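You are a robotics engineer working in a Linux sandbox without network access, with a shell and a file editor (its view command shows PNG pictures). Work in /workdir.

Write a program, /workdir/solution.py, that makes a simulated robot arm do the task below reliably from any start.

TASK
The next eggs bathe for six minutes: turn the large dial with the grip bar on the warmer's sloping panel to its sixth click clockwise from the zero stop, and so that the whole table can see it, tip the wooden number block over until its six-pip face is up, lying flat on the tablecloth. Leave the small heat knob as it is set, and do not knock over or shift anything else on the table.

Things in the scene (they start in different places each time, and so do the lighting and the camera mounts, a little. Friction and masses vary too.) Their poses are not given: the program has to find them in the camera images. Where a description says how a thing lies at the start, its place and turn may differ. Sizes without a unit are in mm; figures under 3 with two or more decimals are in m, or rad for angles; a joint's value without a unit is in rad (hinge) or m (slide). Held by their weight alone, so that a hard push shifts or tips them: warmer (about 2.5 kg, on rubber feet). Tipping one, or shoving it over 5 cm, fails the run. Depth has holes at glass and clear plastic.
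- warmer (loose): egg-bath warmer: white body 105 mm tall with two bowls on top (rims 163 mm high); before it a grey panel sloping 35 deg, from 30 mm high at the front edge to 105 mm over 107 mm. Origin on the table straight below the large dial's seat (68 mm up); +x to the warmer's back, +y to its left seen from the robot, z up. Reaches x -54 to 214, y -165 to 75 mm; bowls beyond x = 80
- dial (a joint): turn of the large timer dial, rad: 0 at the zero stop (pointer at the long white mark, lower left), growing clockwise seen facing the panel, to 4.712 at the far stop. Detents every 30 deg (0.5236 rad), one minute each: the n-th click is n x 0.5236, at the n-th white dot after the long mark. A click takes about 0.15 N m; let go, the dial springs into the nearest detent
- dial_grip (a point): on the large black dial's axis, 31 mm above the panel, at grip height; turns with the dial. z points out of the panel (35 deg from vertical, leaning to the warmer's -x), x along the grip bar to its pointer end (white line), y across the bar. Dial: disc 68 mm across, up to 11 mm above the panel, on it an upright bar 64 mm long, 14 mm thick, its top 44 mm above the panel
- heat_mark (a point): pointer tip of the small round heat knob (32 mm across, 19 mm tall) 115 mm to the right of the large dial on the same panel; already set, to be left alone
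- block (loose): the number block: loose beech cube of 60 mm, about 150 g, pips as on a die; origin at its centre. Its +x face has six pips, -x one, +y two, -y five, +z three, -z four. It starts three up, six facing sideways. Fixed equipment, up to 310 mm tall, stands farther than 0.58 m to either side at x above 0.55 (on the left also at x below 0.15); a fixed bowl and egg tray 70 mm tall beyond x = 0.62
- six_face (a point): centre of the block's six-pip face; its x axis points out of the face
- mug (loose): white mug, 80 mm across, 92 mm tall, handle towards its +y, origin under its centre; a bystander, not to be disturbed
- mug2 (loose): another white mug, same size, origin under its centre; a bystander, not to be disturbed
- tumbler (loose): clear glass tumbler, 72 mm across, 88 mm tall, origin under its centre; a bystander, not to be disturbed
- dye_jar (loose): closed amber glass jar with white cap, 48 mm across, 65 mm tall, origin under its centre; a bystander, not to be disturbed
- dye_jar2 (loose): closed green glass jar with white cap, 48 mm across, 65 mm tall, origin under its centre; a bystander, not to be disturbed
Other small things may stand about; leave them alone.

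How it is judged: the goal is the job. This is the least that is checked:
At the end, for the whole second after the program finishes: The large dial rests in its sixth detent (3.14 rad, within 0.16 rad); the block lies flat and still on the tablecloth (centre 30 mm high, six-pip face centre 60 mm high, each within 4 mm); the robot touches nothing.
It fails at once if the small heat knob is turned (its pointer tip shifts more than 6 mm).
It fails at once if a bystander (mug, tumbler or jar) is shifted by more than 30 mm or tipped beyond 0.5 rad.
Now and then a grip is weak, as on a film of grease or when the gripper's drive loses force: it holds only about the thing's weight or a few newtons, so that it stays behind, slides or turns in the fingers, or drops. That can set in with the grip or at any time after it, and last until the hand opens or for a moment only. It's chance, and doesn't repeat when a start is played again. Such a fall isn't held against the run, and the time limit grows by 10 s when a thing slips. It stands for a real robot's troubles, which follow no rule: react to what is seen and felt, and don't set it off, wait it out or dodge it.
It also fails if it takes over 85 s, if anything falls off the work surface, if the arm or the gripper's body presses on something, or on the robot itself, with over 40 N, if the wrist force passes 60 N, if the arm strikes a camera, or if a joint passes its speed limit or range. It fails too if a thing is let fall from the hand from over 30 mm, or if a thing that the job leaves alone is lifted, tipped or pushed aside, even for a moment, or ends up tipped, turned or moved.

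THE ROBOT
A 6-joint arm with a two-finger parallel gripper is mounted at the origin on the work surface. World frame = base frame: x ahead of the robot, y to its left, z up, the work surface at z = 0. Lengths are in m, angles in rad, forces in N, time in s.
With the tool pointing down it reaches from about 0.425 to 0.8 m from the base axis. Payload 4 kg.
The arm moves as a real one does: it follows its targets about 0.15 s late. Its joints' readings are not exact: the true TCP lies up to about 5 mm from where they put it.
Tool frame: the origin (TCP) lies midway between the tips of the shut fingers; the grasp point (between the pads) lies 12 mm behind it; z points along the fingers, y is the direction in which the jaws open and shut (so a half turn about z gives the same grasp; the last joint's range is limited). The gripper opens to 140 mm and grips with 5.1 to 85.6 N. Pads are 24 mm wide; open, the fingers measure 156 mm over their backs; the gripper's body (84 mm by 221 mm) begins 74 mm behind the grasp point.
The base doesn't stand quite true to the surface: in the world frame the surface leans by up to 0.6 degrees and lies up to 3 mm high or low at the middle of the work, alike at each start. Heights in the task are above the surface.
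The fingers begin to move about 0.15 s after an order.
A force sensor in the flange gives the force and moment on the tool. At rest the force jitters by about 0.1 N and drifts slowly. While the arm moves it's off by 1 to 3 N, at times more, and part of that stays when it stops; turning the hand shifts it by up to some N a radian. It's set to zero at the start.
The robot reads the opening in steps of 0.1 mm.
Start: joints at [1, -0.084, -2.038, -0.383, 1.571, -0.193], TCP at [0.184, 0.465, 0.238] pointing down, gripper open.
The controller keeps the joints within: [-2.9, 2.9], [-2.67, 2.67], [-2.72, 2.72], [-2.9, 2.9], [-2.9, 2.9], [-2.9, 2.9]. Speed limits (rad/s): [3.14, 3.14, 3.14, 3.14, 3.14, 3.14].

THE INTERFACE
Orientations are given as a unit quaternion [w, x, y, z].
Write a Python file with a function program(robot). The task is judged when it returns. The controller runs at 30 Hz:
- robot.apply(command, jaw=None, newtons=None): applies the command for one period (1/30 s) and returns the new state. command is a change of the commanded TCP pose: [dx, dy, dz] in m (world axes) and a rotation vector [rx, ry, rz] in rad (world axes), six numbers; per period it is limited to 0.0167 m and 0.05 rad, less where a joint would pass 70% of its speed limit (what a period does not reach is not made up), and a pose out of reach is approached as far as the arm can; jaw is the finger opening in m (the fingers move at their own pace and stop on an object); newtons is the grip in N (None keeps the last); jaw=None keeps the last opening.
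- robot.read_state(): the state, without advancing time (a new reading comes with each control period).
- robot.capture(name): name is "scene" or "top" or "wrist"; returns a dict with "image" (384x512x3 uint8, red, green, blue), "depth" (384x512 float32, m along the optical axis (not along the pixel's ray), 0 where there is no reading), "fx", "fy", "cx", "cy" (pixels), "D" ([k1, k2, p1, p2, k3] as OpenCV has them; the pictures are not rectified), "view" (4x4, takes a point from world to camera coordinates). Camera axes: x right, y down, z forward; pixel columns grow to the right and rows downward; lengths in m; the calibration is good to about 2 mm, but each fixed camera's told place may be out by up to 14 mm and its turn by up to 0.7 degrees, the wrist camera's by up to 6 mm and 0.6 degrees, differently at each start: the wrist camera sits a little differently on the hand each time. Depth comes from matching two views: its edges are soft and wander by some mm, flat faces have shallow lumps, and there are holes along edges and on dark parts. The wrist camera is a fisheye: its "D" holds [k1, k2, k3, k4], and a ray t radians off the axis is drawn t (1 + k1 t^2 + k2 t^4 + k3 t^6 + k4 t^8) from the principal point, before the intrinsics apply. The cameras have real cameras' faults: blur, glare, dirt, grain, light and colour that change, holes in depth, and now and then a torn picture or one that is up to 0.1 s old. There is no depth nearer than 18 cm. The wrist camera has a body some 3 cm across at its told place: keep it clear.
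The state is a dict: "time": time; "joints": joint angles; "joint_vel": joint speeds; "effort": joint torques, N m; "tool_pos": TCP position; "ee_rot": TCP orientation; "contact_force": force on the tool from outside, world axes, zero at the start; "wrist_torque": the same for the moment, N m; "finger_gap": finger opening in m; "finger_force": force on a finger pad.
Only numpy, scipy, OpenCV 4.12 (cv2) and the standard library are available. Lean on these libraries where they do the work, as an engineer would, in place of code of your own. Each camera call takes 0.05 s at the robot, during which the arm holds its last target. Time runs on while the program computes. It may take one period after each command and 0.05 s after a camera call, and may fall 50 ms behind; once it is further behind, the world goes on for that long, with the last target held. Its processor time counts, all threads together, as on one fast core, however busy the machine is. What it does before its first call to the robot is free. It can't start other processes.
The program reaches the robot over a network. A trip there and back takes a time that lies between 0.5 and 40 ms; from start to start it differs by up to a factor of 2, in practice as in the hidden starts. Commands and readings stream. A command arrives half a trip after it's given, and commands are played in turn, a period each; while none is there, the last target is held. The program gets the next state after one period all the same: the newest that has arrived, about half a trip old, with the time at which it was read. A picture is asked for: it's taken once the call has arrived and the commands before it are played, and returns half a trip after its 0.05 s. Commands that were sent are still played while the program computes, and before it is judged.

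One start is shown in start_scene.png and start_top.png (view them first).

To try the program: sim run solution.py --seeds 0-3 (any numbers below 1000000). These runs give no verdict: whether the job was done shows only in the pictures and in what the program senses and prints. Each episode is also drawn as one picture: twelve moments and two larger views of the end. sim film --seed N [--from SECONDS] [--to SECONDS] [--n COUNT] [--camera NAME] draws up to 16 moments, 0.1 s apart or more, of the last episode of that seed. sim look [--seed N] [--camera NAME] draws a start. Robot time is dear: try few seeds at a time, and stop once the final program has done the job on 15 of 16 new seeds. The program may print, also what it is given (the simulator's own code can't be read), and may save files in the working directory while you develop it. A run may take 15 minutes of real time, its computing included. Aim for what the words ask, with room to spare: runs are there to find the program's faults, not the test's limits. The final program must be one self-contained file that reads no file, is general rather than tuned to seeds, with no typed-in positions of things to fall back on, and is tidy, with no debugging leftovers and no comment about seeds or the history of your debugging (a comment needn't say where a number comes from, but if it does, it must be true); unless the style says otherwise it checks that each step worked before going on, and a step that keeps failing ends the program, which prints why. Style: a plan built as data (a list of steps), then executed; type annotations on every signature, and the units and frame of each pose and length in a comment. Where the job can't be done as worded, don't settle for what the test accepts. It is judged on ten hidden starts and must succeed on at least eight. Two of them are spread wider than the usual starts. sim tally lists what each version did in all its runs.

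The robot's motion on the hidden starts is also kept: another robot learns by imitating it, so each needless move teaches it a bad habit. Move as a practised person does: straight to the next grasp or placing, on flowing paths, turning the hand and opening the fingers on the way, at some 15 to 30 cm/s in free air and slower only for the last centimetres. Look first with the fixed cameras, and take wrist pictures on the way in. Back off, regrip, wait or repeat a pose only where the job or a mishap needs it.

```bash
cd /workdir; ls -la; sim --help; nproc; python3 -c "import numpy, scipy, cv2; print(numpy.__version__, scipy.__version__, cv2.__version__)"; python3 --version
```

View /workdir/start_scene.png

View /workdir/start_top.png

```text
total 508
drwxr-xr-x  3 agent agent   4096 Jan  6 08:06 .
drwxr-xr-x 23 root  root    4096 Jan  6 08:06 ..
drwxr-xr-x  2 agent agent   4096 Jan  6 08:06 pics
-rw-r--r--  1 agent agent 216766 Jan  1  1970 start_scene.png
-rw-r--r--  1 agent agent 290537 Jan  1  1970 start_top.png
usage: sim [-h] {run,look,film,tally} ...

positional arguments:
  {run,look,film,tally}

options:
  -h, --help            show this help message and exit
4
2.3.5 1.16.1 4.12.0
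Python 3.13.15
```

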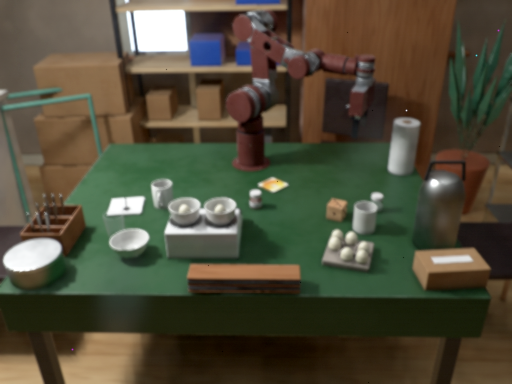

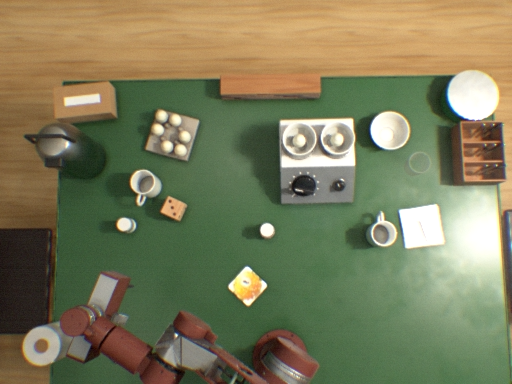

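```bash
cd /workdir; for c in run look film tally; do sim $c --help; done; ls pics; sim tally; python3 -c "import matplotlib" ; pip list 2>/dev/null
```

```text
usage: sim run [-h] [--seeds SEEDS] [--film] program

positional arguments:
  program

options:
  -h, --help     show this help message and exit
  --seeds SEEDS
  --film
usage: sim look [-h] [--seed SEED] [--camera CAMERA]

options:
  -h, --help       show this help message and exit
  --seed SEED
  --camera CAMERA
usage: sim film [-h] [--seed SEED] [--from START] [--to STOP] [--n N]
                [--camera CAMERA]

options:
  -h, --help       show this help message and exit
  --seed SEED
  --from START
  --to STOP
  --n N
  --camera CAMERA
usage: sim tally [-h] [program]

positional arguments:
  program

options:
  -h, --help  show this help message and exit
no runs yet
Traceback (most recent call last):
  File "<string>", line 1, in <module>
    import matplotlib
ModuleNotFoundError: No module named 'matplotlib'
```

```bash
cd /workdir; mkdir -p dev data; cat > dev/cap.py <<'E'
import numpy as np, pickle, time, os
def program(robot):
    out={}
    s=robot.read_state(); out['state']=s
    for n in ['top','scene','wrist']:
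        out[n]=[robot.capture(n) for _ in range(3)]
    print(s)
    for n in ['top','scene','wrist']:
        c=out[n][0]; print(n,{k:v for k,v in c.items() if k not in('image','depth')}, np.linalg.inv(c['view']))
    print(robot.read_state()['time'])
    i=len(os.listdir('/workdir/data'))
    pickle.dump(out,open(f'/workdir/data/cap_{time.time():.2f}.pkl','wb'))
E
time sim run dev/cap.py --seeds 0-1; ls data pics
```

```text
seed 0: ran (1.78 s)
  peaks (forces smoothed over 0.04 s; joint_speed as a share of its limit): {'wrist_N': 0.08, 'joint_speed': 0.0}
  printed:
    {'time': 0.0, 'joints': array([ 1.00061753, -0.08378107, -2.04721004, -0.37864213,  1.57088408,
           -0.19250422]), 'joint_vel': array([ 2.01847465e-04, -6.73566984e-04, -2.65324943e-03, -1.31232059e-03,
           -3.08912885e-03, -2.31298953e-05]), 'effort': array([-2.20239164e-01, -2.59307766e+01,  2.57092420e+01, -6.08836300e+00,
           -3.06185475e-02,  1.18328371e-02]), 'tool_pos': array([0.18179179, 0.46077071, 0.2326404 ]), 'ee_rot': array([ 0.00270983,  0.82725254,  0.56178671, -0.00644915]), 'contact_force': array([0., 0., 0.]), 'wrist_torque': array([-7.20445265e-05, -1.01368950e-03,  6.13191323e-04]), 'finger_force': 0.0, 'finger_gap': 0.14042}
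    top {'fx': 484.05333333333334, 'fy': 484.05333333333334, 'cx': 268.94, 'cy': 202.91333333333333, 'D': array([-0.0024,  0.    ,  0.    ,  0.    ,  0.    ]), 'view': array([[-0.01304298, -0.99991054, -0.00296646,  0.02024351],
           [-0.99544376,  0.01326484, -0.09442335,  0.4961085 ],
           [ 0.09445425,  0.00172138, -0.99552772,  1.60636434],
           [ 0.        ,  0.        ,  0.        ,  1.        ]])} [[-0.01304298 -0.99544376  0.09445425  0.3423842 ]
     [-0.99991054  0.01326484  0.00172138  0.01089573]
     [-0.00296646 -0.09442335 -0.99552772  1.6460845 ]
     [ 0.          0.          0.          1.        ]]
    scene {'fx': 488.7146666666667, 'fy': 488.576, 'cx': 253.78266666666664, 'cy': 193.56933333333333, 'D': array([0., 0., 0., 0., 0.]), 'view': array([[-0.04617276,  0.99880959,  0.01573168, -0.01561182],
           [ 0.48011075,  0.03599923, -0.8764689 , -0.14753626],
           [-0.87599186, -0.03291604, -0.4812014 ,  2.29865634],
           [ 0.        ,  0.        ,  0.        ,  1.        ]])} [[-0.04617276  0.48011075 -0.87599186  2.08371715]
     [ 0.99880959  0.03599923 -0.03291604  0.09656709]
     [ 0.01573168 -0.8764689  -0.4812014   0.9770513 ]
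     [ 0.          0.          0.          1.        ]]
    wrist {'fx': 212.11599999999999, 'fy': 212.38000000000002, 'cx': 252.66799999999998, 'cy': 190.9, 'D': array([-1.84e-02, -1.22e-03, -1.33e-03,  4.00e-05]), 'view': array([[ 0.92919922, -0.36956597, -0.00312981,  0.0011295 ],
           [-0.35336049, -0.89087129,  0.28545525,  0.43827442],
           [-0.10828281, -0.26413885, -0.95838693,  0.56110065],
           [ 0.        ,  0.        ,  0.        ,  1.        ]])} [[ 0.92919922 -0.35336049 -0.10828281  0.21457688]
     [-0.36956597 -0.89087129 -0.26413885  0.53907201]
     [-0.00312981  0.28545525 -0.95838693  0.41264733]
     [ 0.          0.          0.          1.        ]]
    0.4833
seed 1: ran (1.77 s)
  peaks (forces smoothed over 0.04 s; joint_speed as a share of its limit): {'wrist_N': 0.08, 'joint_speed': 0.0}
  printed:
    {'time': 0.0, 'joints': array([ 1.00061945, -0.08377931, -2.04721271, -0.37864404,  1.57088462,
           -0.19249914]), 'joint_vel': array([-0.00189189,  0.00080237, -0.00220669, -0.00017822,  0.00273709,
            0.00261869]), 'effort': array([-2.13759678e-01, -2.59699581e+01,  2.57240305e+01, -6.08392566e+00,
            2.39946951e-03,  2.77058050e-02]), 'tool_pos': array([0.18179044, 0.46077059, 0.2326386 ]), 'ee_rot': array([ 0.0027101 ,  0.82725342,  0.56178539, -0.00645041]), 'contact_force': array([0., 0., 0.]), 'wrist_torque': array([0.01174924, 0.00783237, 0.00442724]), 'finger_force': 0.0, 'finger_gap': 0.14042}
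    top {'fx': 484.05333333333334, 'fy': 484.05333333333334, 'cx': 268.94, 'cy': 202.91333333333333, 'D': array([-0.0024,  0.    ,  0.    ,  0.    ,  0.    ]), 'view': array([[-0.01990679, -0.99972152, -0.01267266,  0.05175416],
           [-0.9946087 ,  0.02109202, -0.10153155,  0.48155928],
           [ 0.10177057,  0.01058317, -0.9947516 ,  1.62004292],
           [ 0.        ,  0.        ,  0.        ,  1.        ]])} [[-0.01990679 -0.9946087   0.10177057  0.31512062]
     [-0.99972152  0.02109202  0.01058317  0.02443749]
     [-0.01267266 -0.10153155 -0.9947516   1.66108961]
     [ 0.          0.          0.          1.        ]]
    scene {'fx': 488.7146666666667, 'fy': 488.576, 'cx': 253.78266666666664, 'cy': 193.56933333333333, 'D': array([0., 0., 0., 0., 0.]), 'view': array([[-0.03426043,  0.99929225,  0.01553132, -0.02046157],
           [ 0.4734248 ,  0.02991354, -0.88032615, -0.17207538],
           [-0.8801677 , -0.02280744, -0.47411459,  2.28227389],
           [ 0.        ,  0.        ,  0.        ,  1.        ]])} [[-0.03426043  0.4734248  -0.8801677   2.08954749]
     [ 0.99929225  0.02991354 -0.02280744  0.0776473 ]
     [ 0.01553132 -0.88032615 -0.47411459  0.93089468]
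     [ 0.          0.          0.          1.        ]]
    wrist {'fx': 212.11599999999999, 'fy': 212.38000000000002, 'cx': 252.66799999999998, 'cy': 190.9, 'D': array([-1.84e-02, -1.22e-03, -1.33e-03,  4.00e-05]), 'view': array([[ 0.92919915, -0.36956616, -0.00313001,  0.001128  ],
           [-0.35336027, -0.89087039,  0.28545835,  0.43827264],
           [-0.10828418, -0.26414164, -0.958386  ,  0.5611003 ],
           [ 0.        ,  0.        ,  0.        ,  1.        ]])} [[ 0.92919915 -0.35336027 -0.10828418  0.21457829]
     [-0.36956616 -0.89087039 -0.26414164  0.53907094]
     [-0.00313001  0.28545835 -0.958386    0.41264561]
     [ 0.          0.          0.          1.        ]]
    0.475
2 run
data:
cap_1799222824.96.pkl
cap_1799222825.03.pkl

pics:

real	0m3.688s
user	0m0.016s
sys	0m0.008s
```

```bash
cd /workdir; rm data/*; cat > dev/cap.py <<'E'
import numpy as np, pickle, time, os
def program(robot):
    out={}
    out['state']=robot.read_state()
    for n,k in [('top',3),('scene',2),('wrist',1)]:
        out[n]=[robot.capture(n) for _ in range(k)]
    name=f'/workdir/data/tmp_{np.random.default_rng().integers(1e9)}.pkl'
    pickle.dump(out,open(name,'wb')); print(name)
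E
sim run dev/cap.py --seeds 0-15 > dev/log.txt; python3 - <<'E'
import re,os
t=open('dev/log.txt').read()
for s,f in re.findall(r'seed (\d+):.*?(/workdir/data/tmp_\d+.pkl)',t,re.S): os.rename(f,f'data/cap{s}.pkl')
import pickle,cv2,numpy as np
ims=[pickle.load(open(f'data/cap{s}.pkl','rb'))['top'][0]['image'][:,:,::-1] for s in range(16)]
for k in range(2):
  x=ims[8*k:8*k+8]+[ims[0]*0]
  cv2.imwrite(f'dev/m{k}.png',np.vstack([np.hstack(x[i*3:i*3+3]) for i in range(3)]))
E
ls data pics
```

View /workdir/dev/m0.png

View /workdir/dev/m1.png

```text
data:
cap0.pkl
cap1.pkl
cap10.pkl
cap11.pkl
cap12.pkl
cap13.pkl
cap14.pkl
cap15.pkl
cap2.pkl
cap3.pkl
cap4.pkl
cap5.pkl
cap6.pkl
cap7.pkl
cap8.pkl
cap9.pkl

pics:
```

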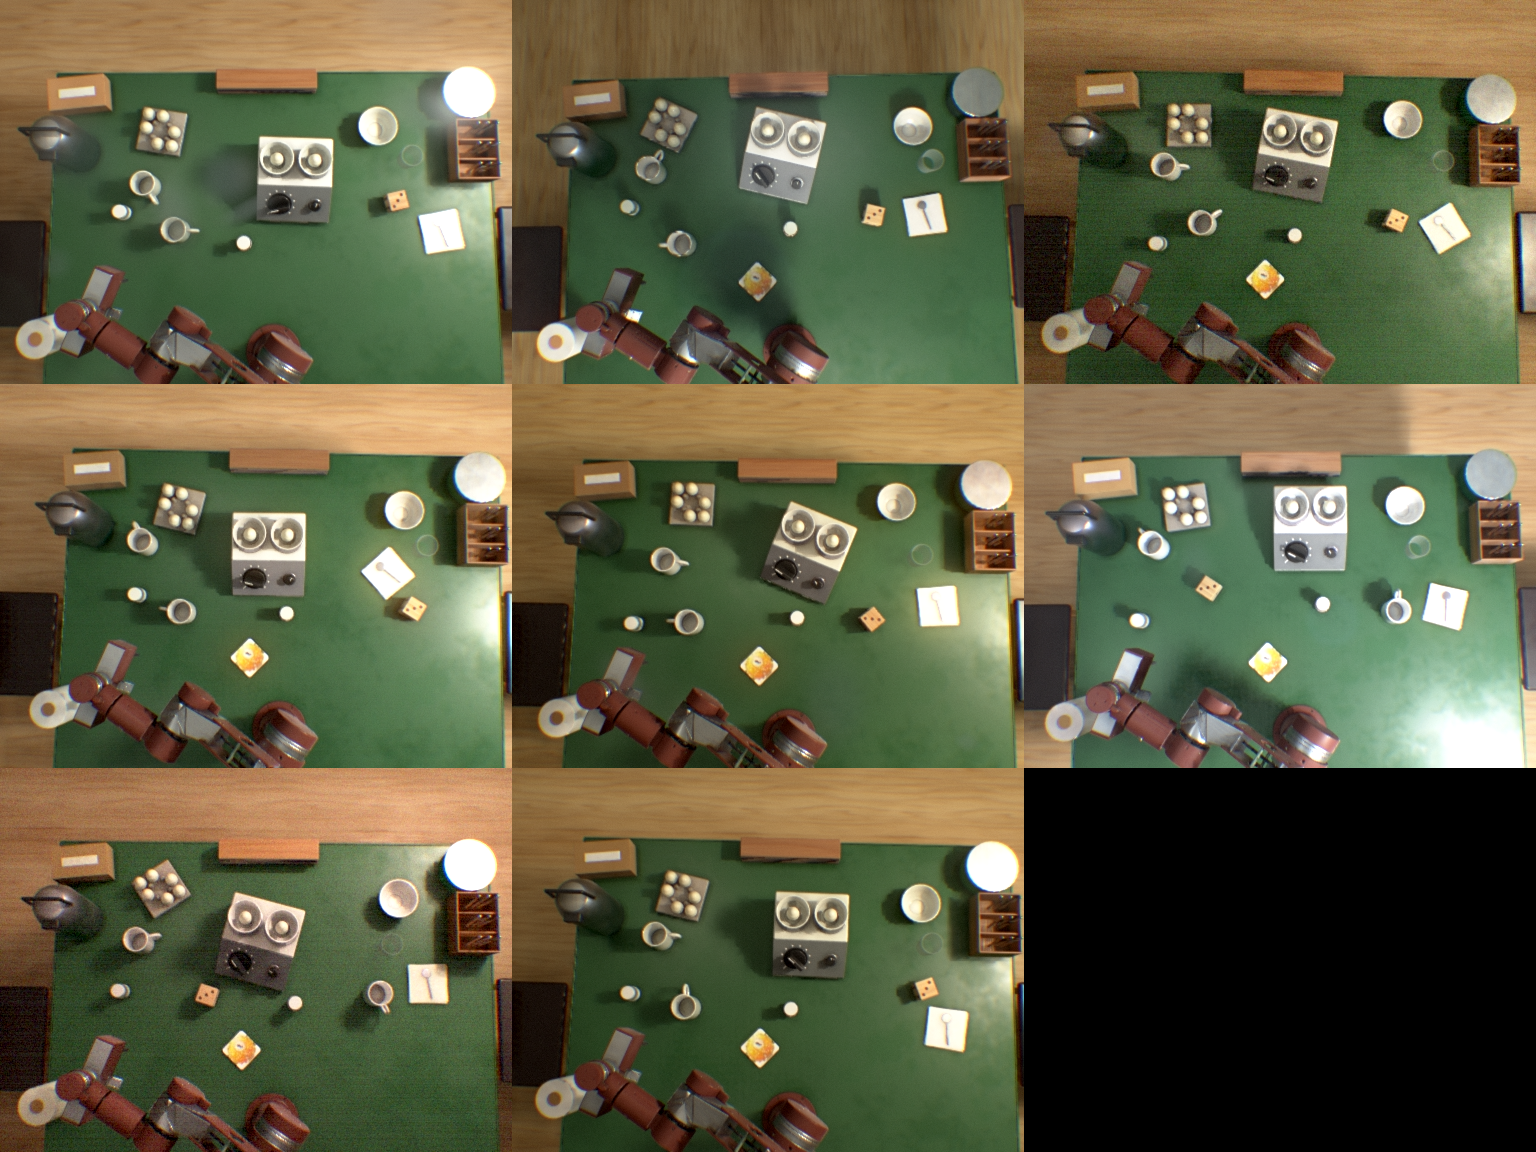

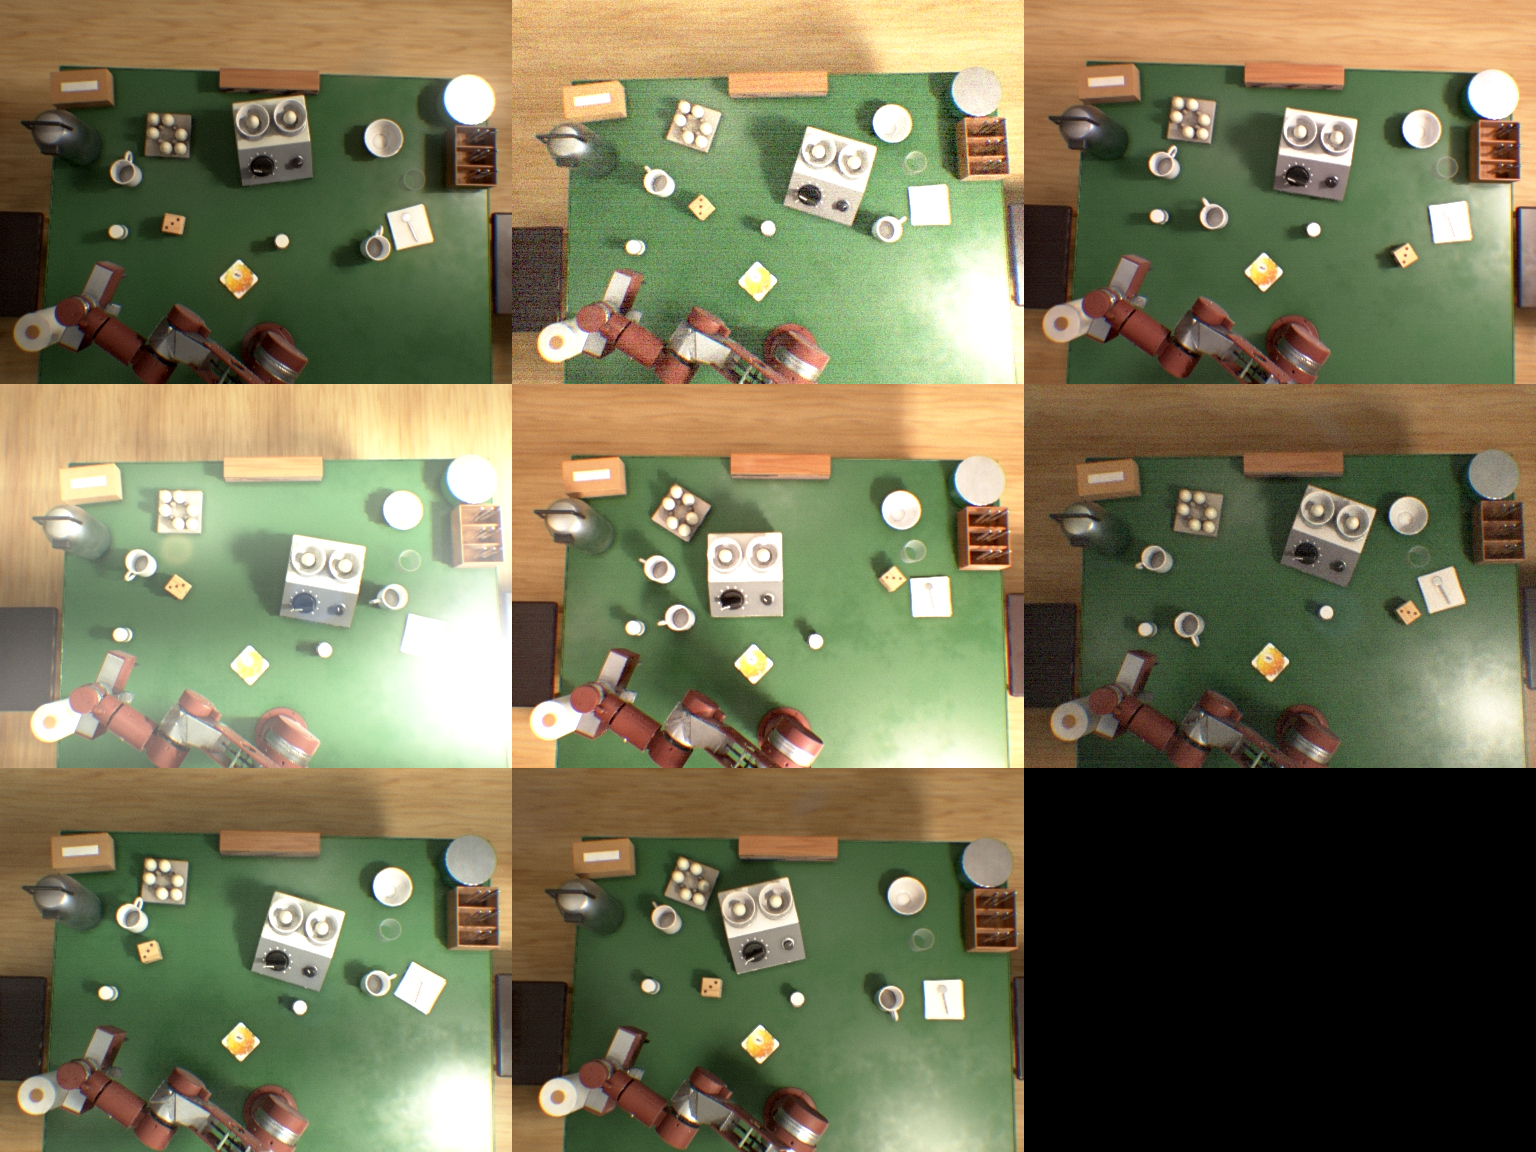

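```bash
cd /workdir; cat > dev/u.py <<'E'
import pickle,cv2,numpy as np
def load(s): return pickle.load(open(f'/workdir/data/cap{s}.pkl','rb'))
def cloud(c,fish=False):
    K=np.array([[c['fx'],0,c['cx']],[0,c['fy'],c['cy']],[0,0,1]])
    uv=np.stack(np.meshgrid(np.arange(512.),np.arange(384.)),-1).reshape(-1,1,2)
    n=(cv2.fisheye.undistortPoints(uv,K,c['D']) if fish else cv2.undistortPoints(uv,K,c['D'])).reshape(384,512,2)
    p=np.dstack([n,np.ones((384,512))])*c['depth'][...,None]
    T=np.linalg.inv(c['view']); return p@T[:3,:3].T+T[:3,3]
def hm(z,ok,lo=-.02,hi=.18):
    im=cv2.applyColorMap(np.clip((z-lo)/(hi-lo)*255,0,255).astype(np.uint8),cv2.COLORMAP_TURBO); im[~ok]=0; return im
E
python3 - <<'E'
import sys; sys.path.insert(0,'dev')
from u import *
rows=[]
for s in (0,9,11):
    d=load(s); r=[]
    for n in ('top','scene','wrist'):
        c=d[n][0]; P=cloud(c,n=='wrist'); r.append(hm(P[...,2],c['depth']>0))
    rows.append(np.hstack(r))
cv2.imwrite('dev/a.png',np.vstack(rows))
d=load(0)
cv2.imwrite('dev/b.png',np.hstack([cv2.resize(d[n][0]['image'][:,:,::-1],None,fx=2,fy=2,interpolation=cv2.INTER_CUBIC) for n in ('scene','wrist')]))
E
```

View /workdir/dev/a.png

View /workdir/dev/b.png

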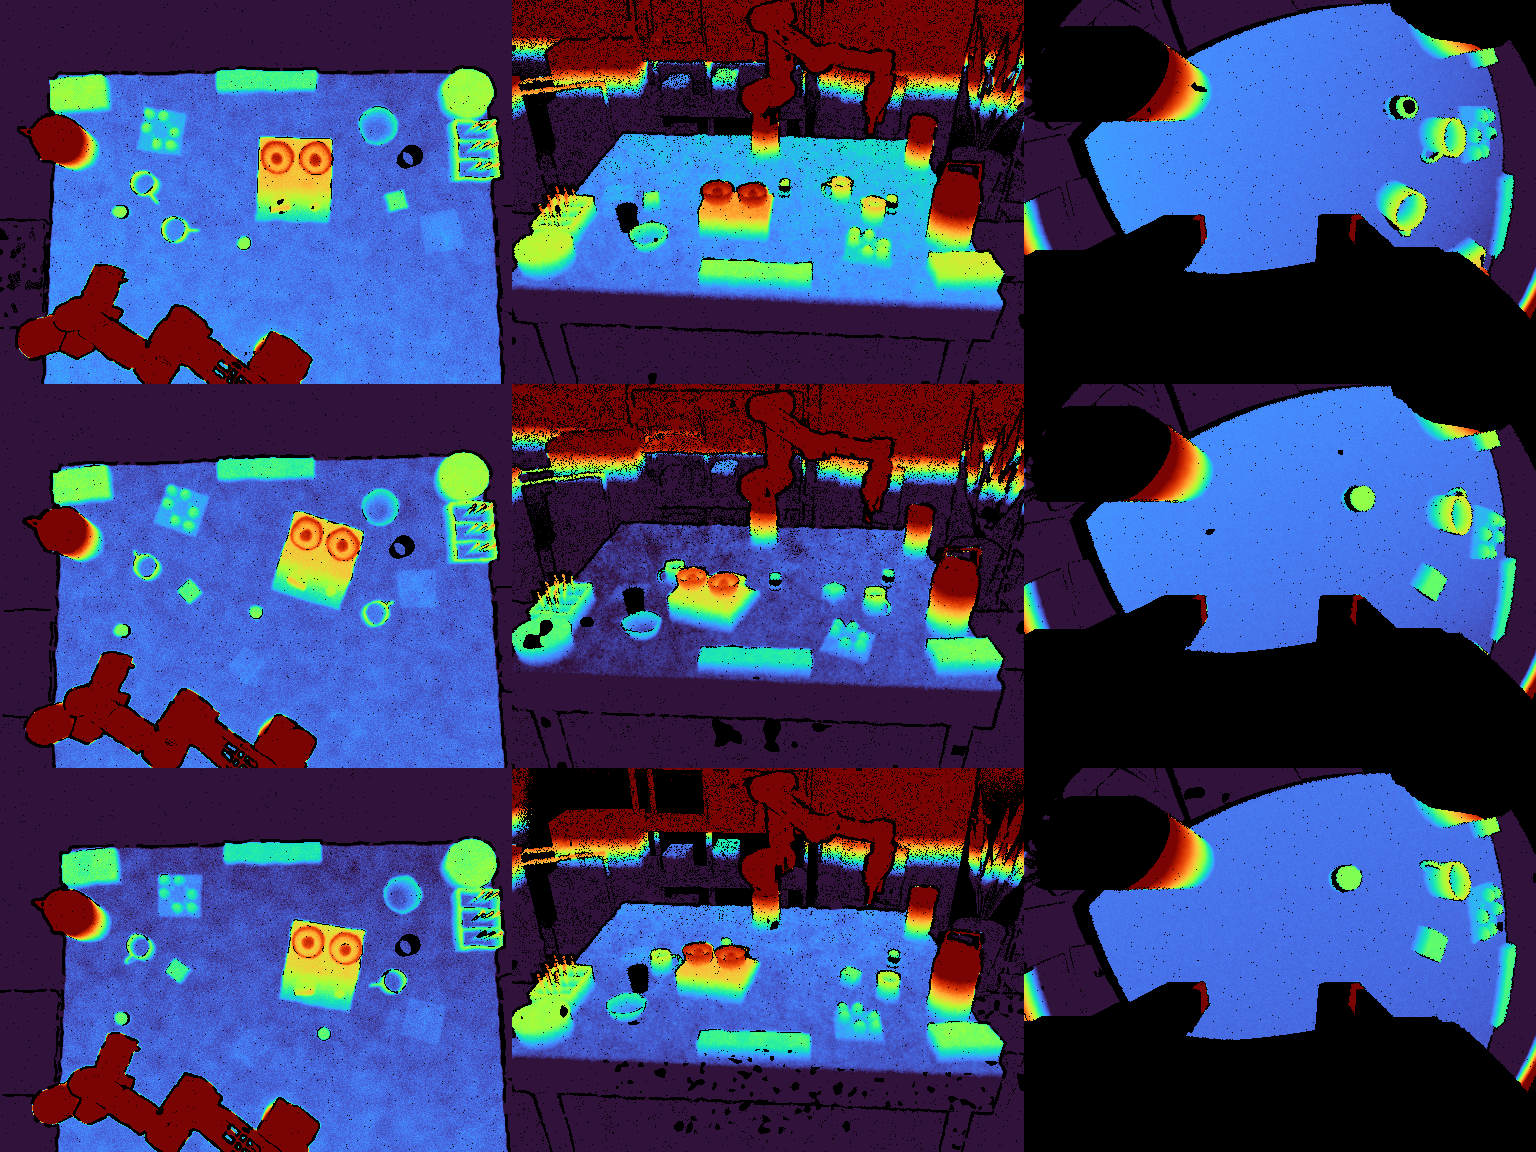

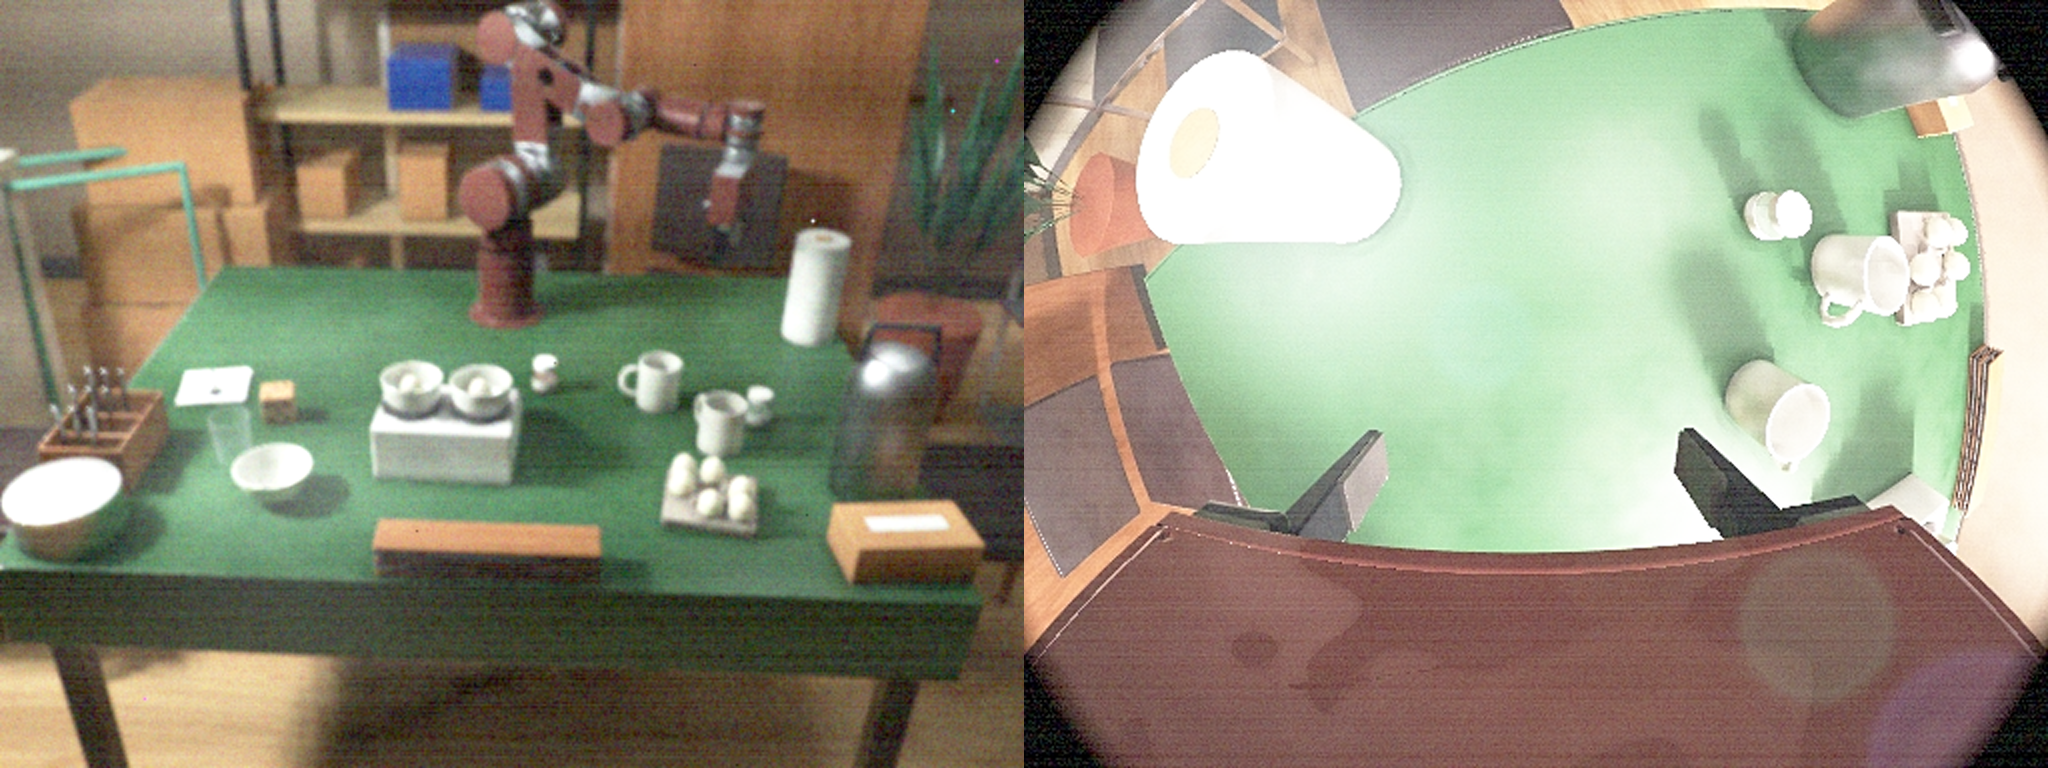

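```bash
cd /workdir; cat > dev/kin.py <<'E'
import numpy as np, pickle
from scipy.spatial.transform import Rotation as Ro
def program(robot):
    log=[];caps=[]
    s=robot.read_state()
    cur=[s['tool_pos'].copy(),Ro.from_quat(s['ee_rot'],scalar_first=True)]
    def go(p,R,T,jaw=None):
        p0,R0=cur; n=int(T*30); rv=(R*R0.inv()).as_rotvec()
        pp,RR=p0,R0
        for i in range(1,n+1+12):
            u=min(i/n,1); u=u*u*(3-2*u)
            p1=p0+(np.array(p)-p0)*u; R1=Ro.from_rotvec(rv*u)*R0
            s=robot.apply(np.r_[p1-pp,(R1*RR.inv()).as_rotvec()],jaw=jaw); pp,RR=p1,R1
            log.append((s,p1,R1.as_matrix()))
        cur[:]=[pp,RR]
        print(np.round(s['tool_pos']-pp,4),np.round((Ro.from_quat(s['ee_rot'],scalar_first=True)*RR.inv()).as_rotvec(),4),np.round(s['joints'],3),np.round(s['contact_force'],2),s['finger_gap'])
        caps.append({n:robot.capture(n) for n in ('wrist','scene','top')}|{'state':s})
    def ori(yaw,tx=0,ty=0): return Ro.from_euler('xy',[tx,ty],degrees=True)*Ro.from_euler('z',yaw,degrees=True)*Ro.from_euler('x',180,degrees=True)
    go([.45,.25,.28],ori(20),2)
    go([.46,0,.18],ori(0,0,-35),2,0.04)
    go([.46,0,.18],ori(90,0,-35),1.8)
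    go([.47,-.3,.22],ori(0,40,0),2.6,0.1)
    go([.47,-.3,.22],ori(-30,-40,0),2.2)
    go([.47,-.3,.25],ori(-30,0,40),2.2,0.0)
    pickle.dump((log,caps),open('/workdir/data/kin.pkl','wb'))
E
sim run dev/kin.py --seeds 0; ls pics
```

```text
seed 0: ran (17.47 s)
  peaks (forces smoothed over 0.04 s; joint_speed as a share of its limit): {'wrist_N': 1.31, 'joint_speed': 0.55}
  printed:
    [0.0023 0.0043 0.0058] [ 0.002  -0.0138  0.0007] [ 0.328 -0.078 -1.884 -0.249  1.568 -0.022] [ 3.48 -2.23 -0.38] 0.14042
    [0.0206 0.006  0.0085] [-0.0051 -0.0115 -0.0028] [-0.272  0.467 -2.72  -2.222  1.723 -0.224] [ 3.85 -4.49  3.46] 0.04004
    [0.0211 0.006  0.0078] [ 0.0056 -0.0077  0.004 ] [-0.281  0.456 -2.72  -2.203  1.739 -1.802] [-1.71  0.34 -0.43] 0.04004
    [0.0192 0.0075 0.0055] [-0.0022 -0.0036 -0.0043] [-0.899  0.535 -1.112  0.499  1.986 -1.02 ] [ 4.83 -4.3   0.63] 0.09996
    [0.0201 0.0061 0.0074] [-0.0076 -0.0047  0.0025] [-0.441  0.322 -2.197 -1.302  0.947 -0.034] [ 4.57 -7.8   1.53] 0.09996
    [0.0199 0.0065 0.006 ] [-0.0059 -0.0029  0.0056] [-0.551  0.768 -0.615  0.802  1.221  0.081] [ 2.59 -7.25 -3.82] 0.00041999999999999996
seed 0 drawn, picture: /workdir/pics/film_19_0.png
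1 run
film_19_0.png
```

View /workdir/pics/film_19_0.png

```bash
cd /workdir; python3 - <<'E'
import sys; sys.path.insert(0,'dev')
from u import *
log,caps=pickle.load(open('data/kin.pkl','rb'))
up=lambda c:cv2.resize(c['image'][:,:,::-1],None,fx=2,fy=2,interpolation=cv2.INTER_CUBIC)
cv2.imwrite('dev/a.png',np.vstack([np.hstack([up(caps[i]['wrist']) for i in r]) for r in ((0,1),(2,3))]))
cv2.imwrite('dev/b.png',np.vstack([np.hstack([cv2.resize(caps[i]['scene']['image'][:260,90:400,::-1],None,fx=2,fy=2,interpolation=cv2.INTER_CUBIC) for i in r]) for r in ((0,1,2),(3,4,5))]))
E
```

View /workdir/dev/a.png

View /workdir/dev/b.png

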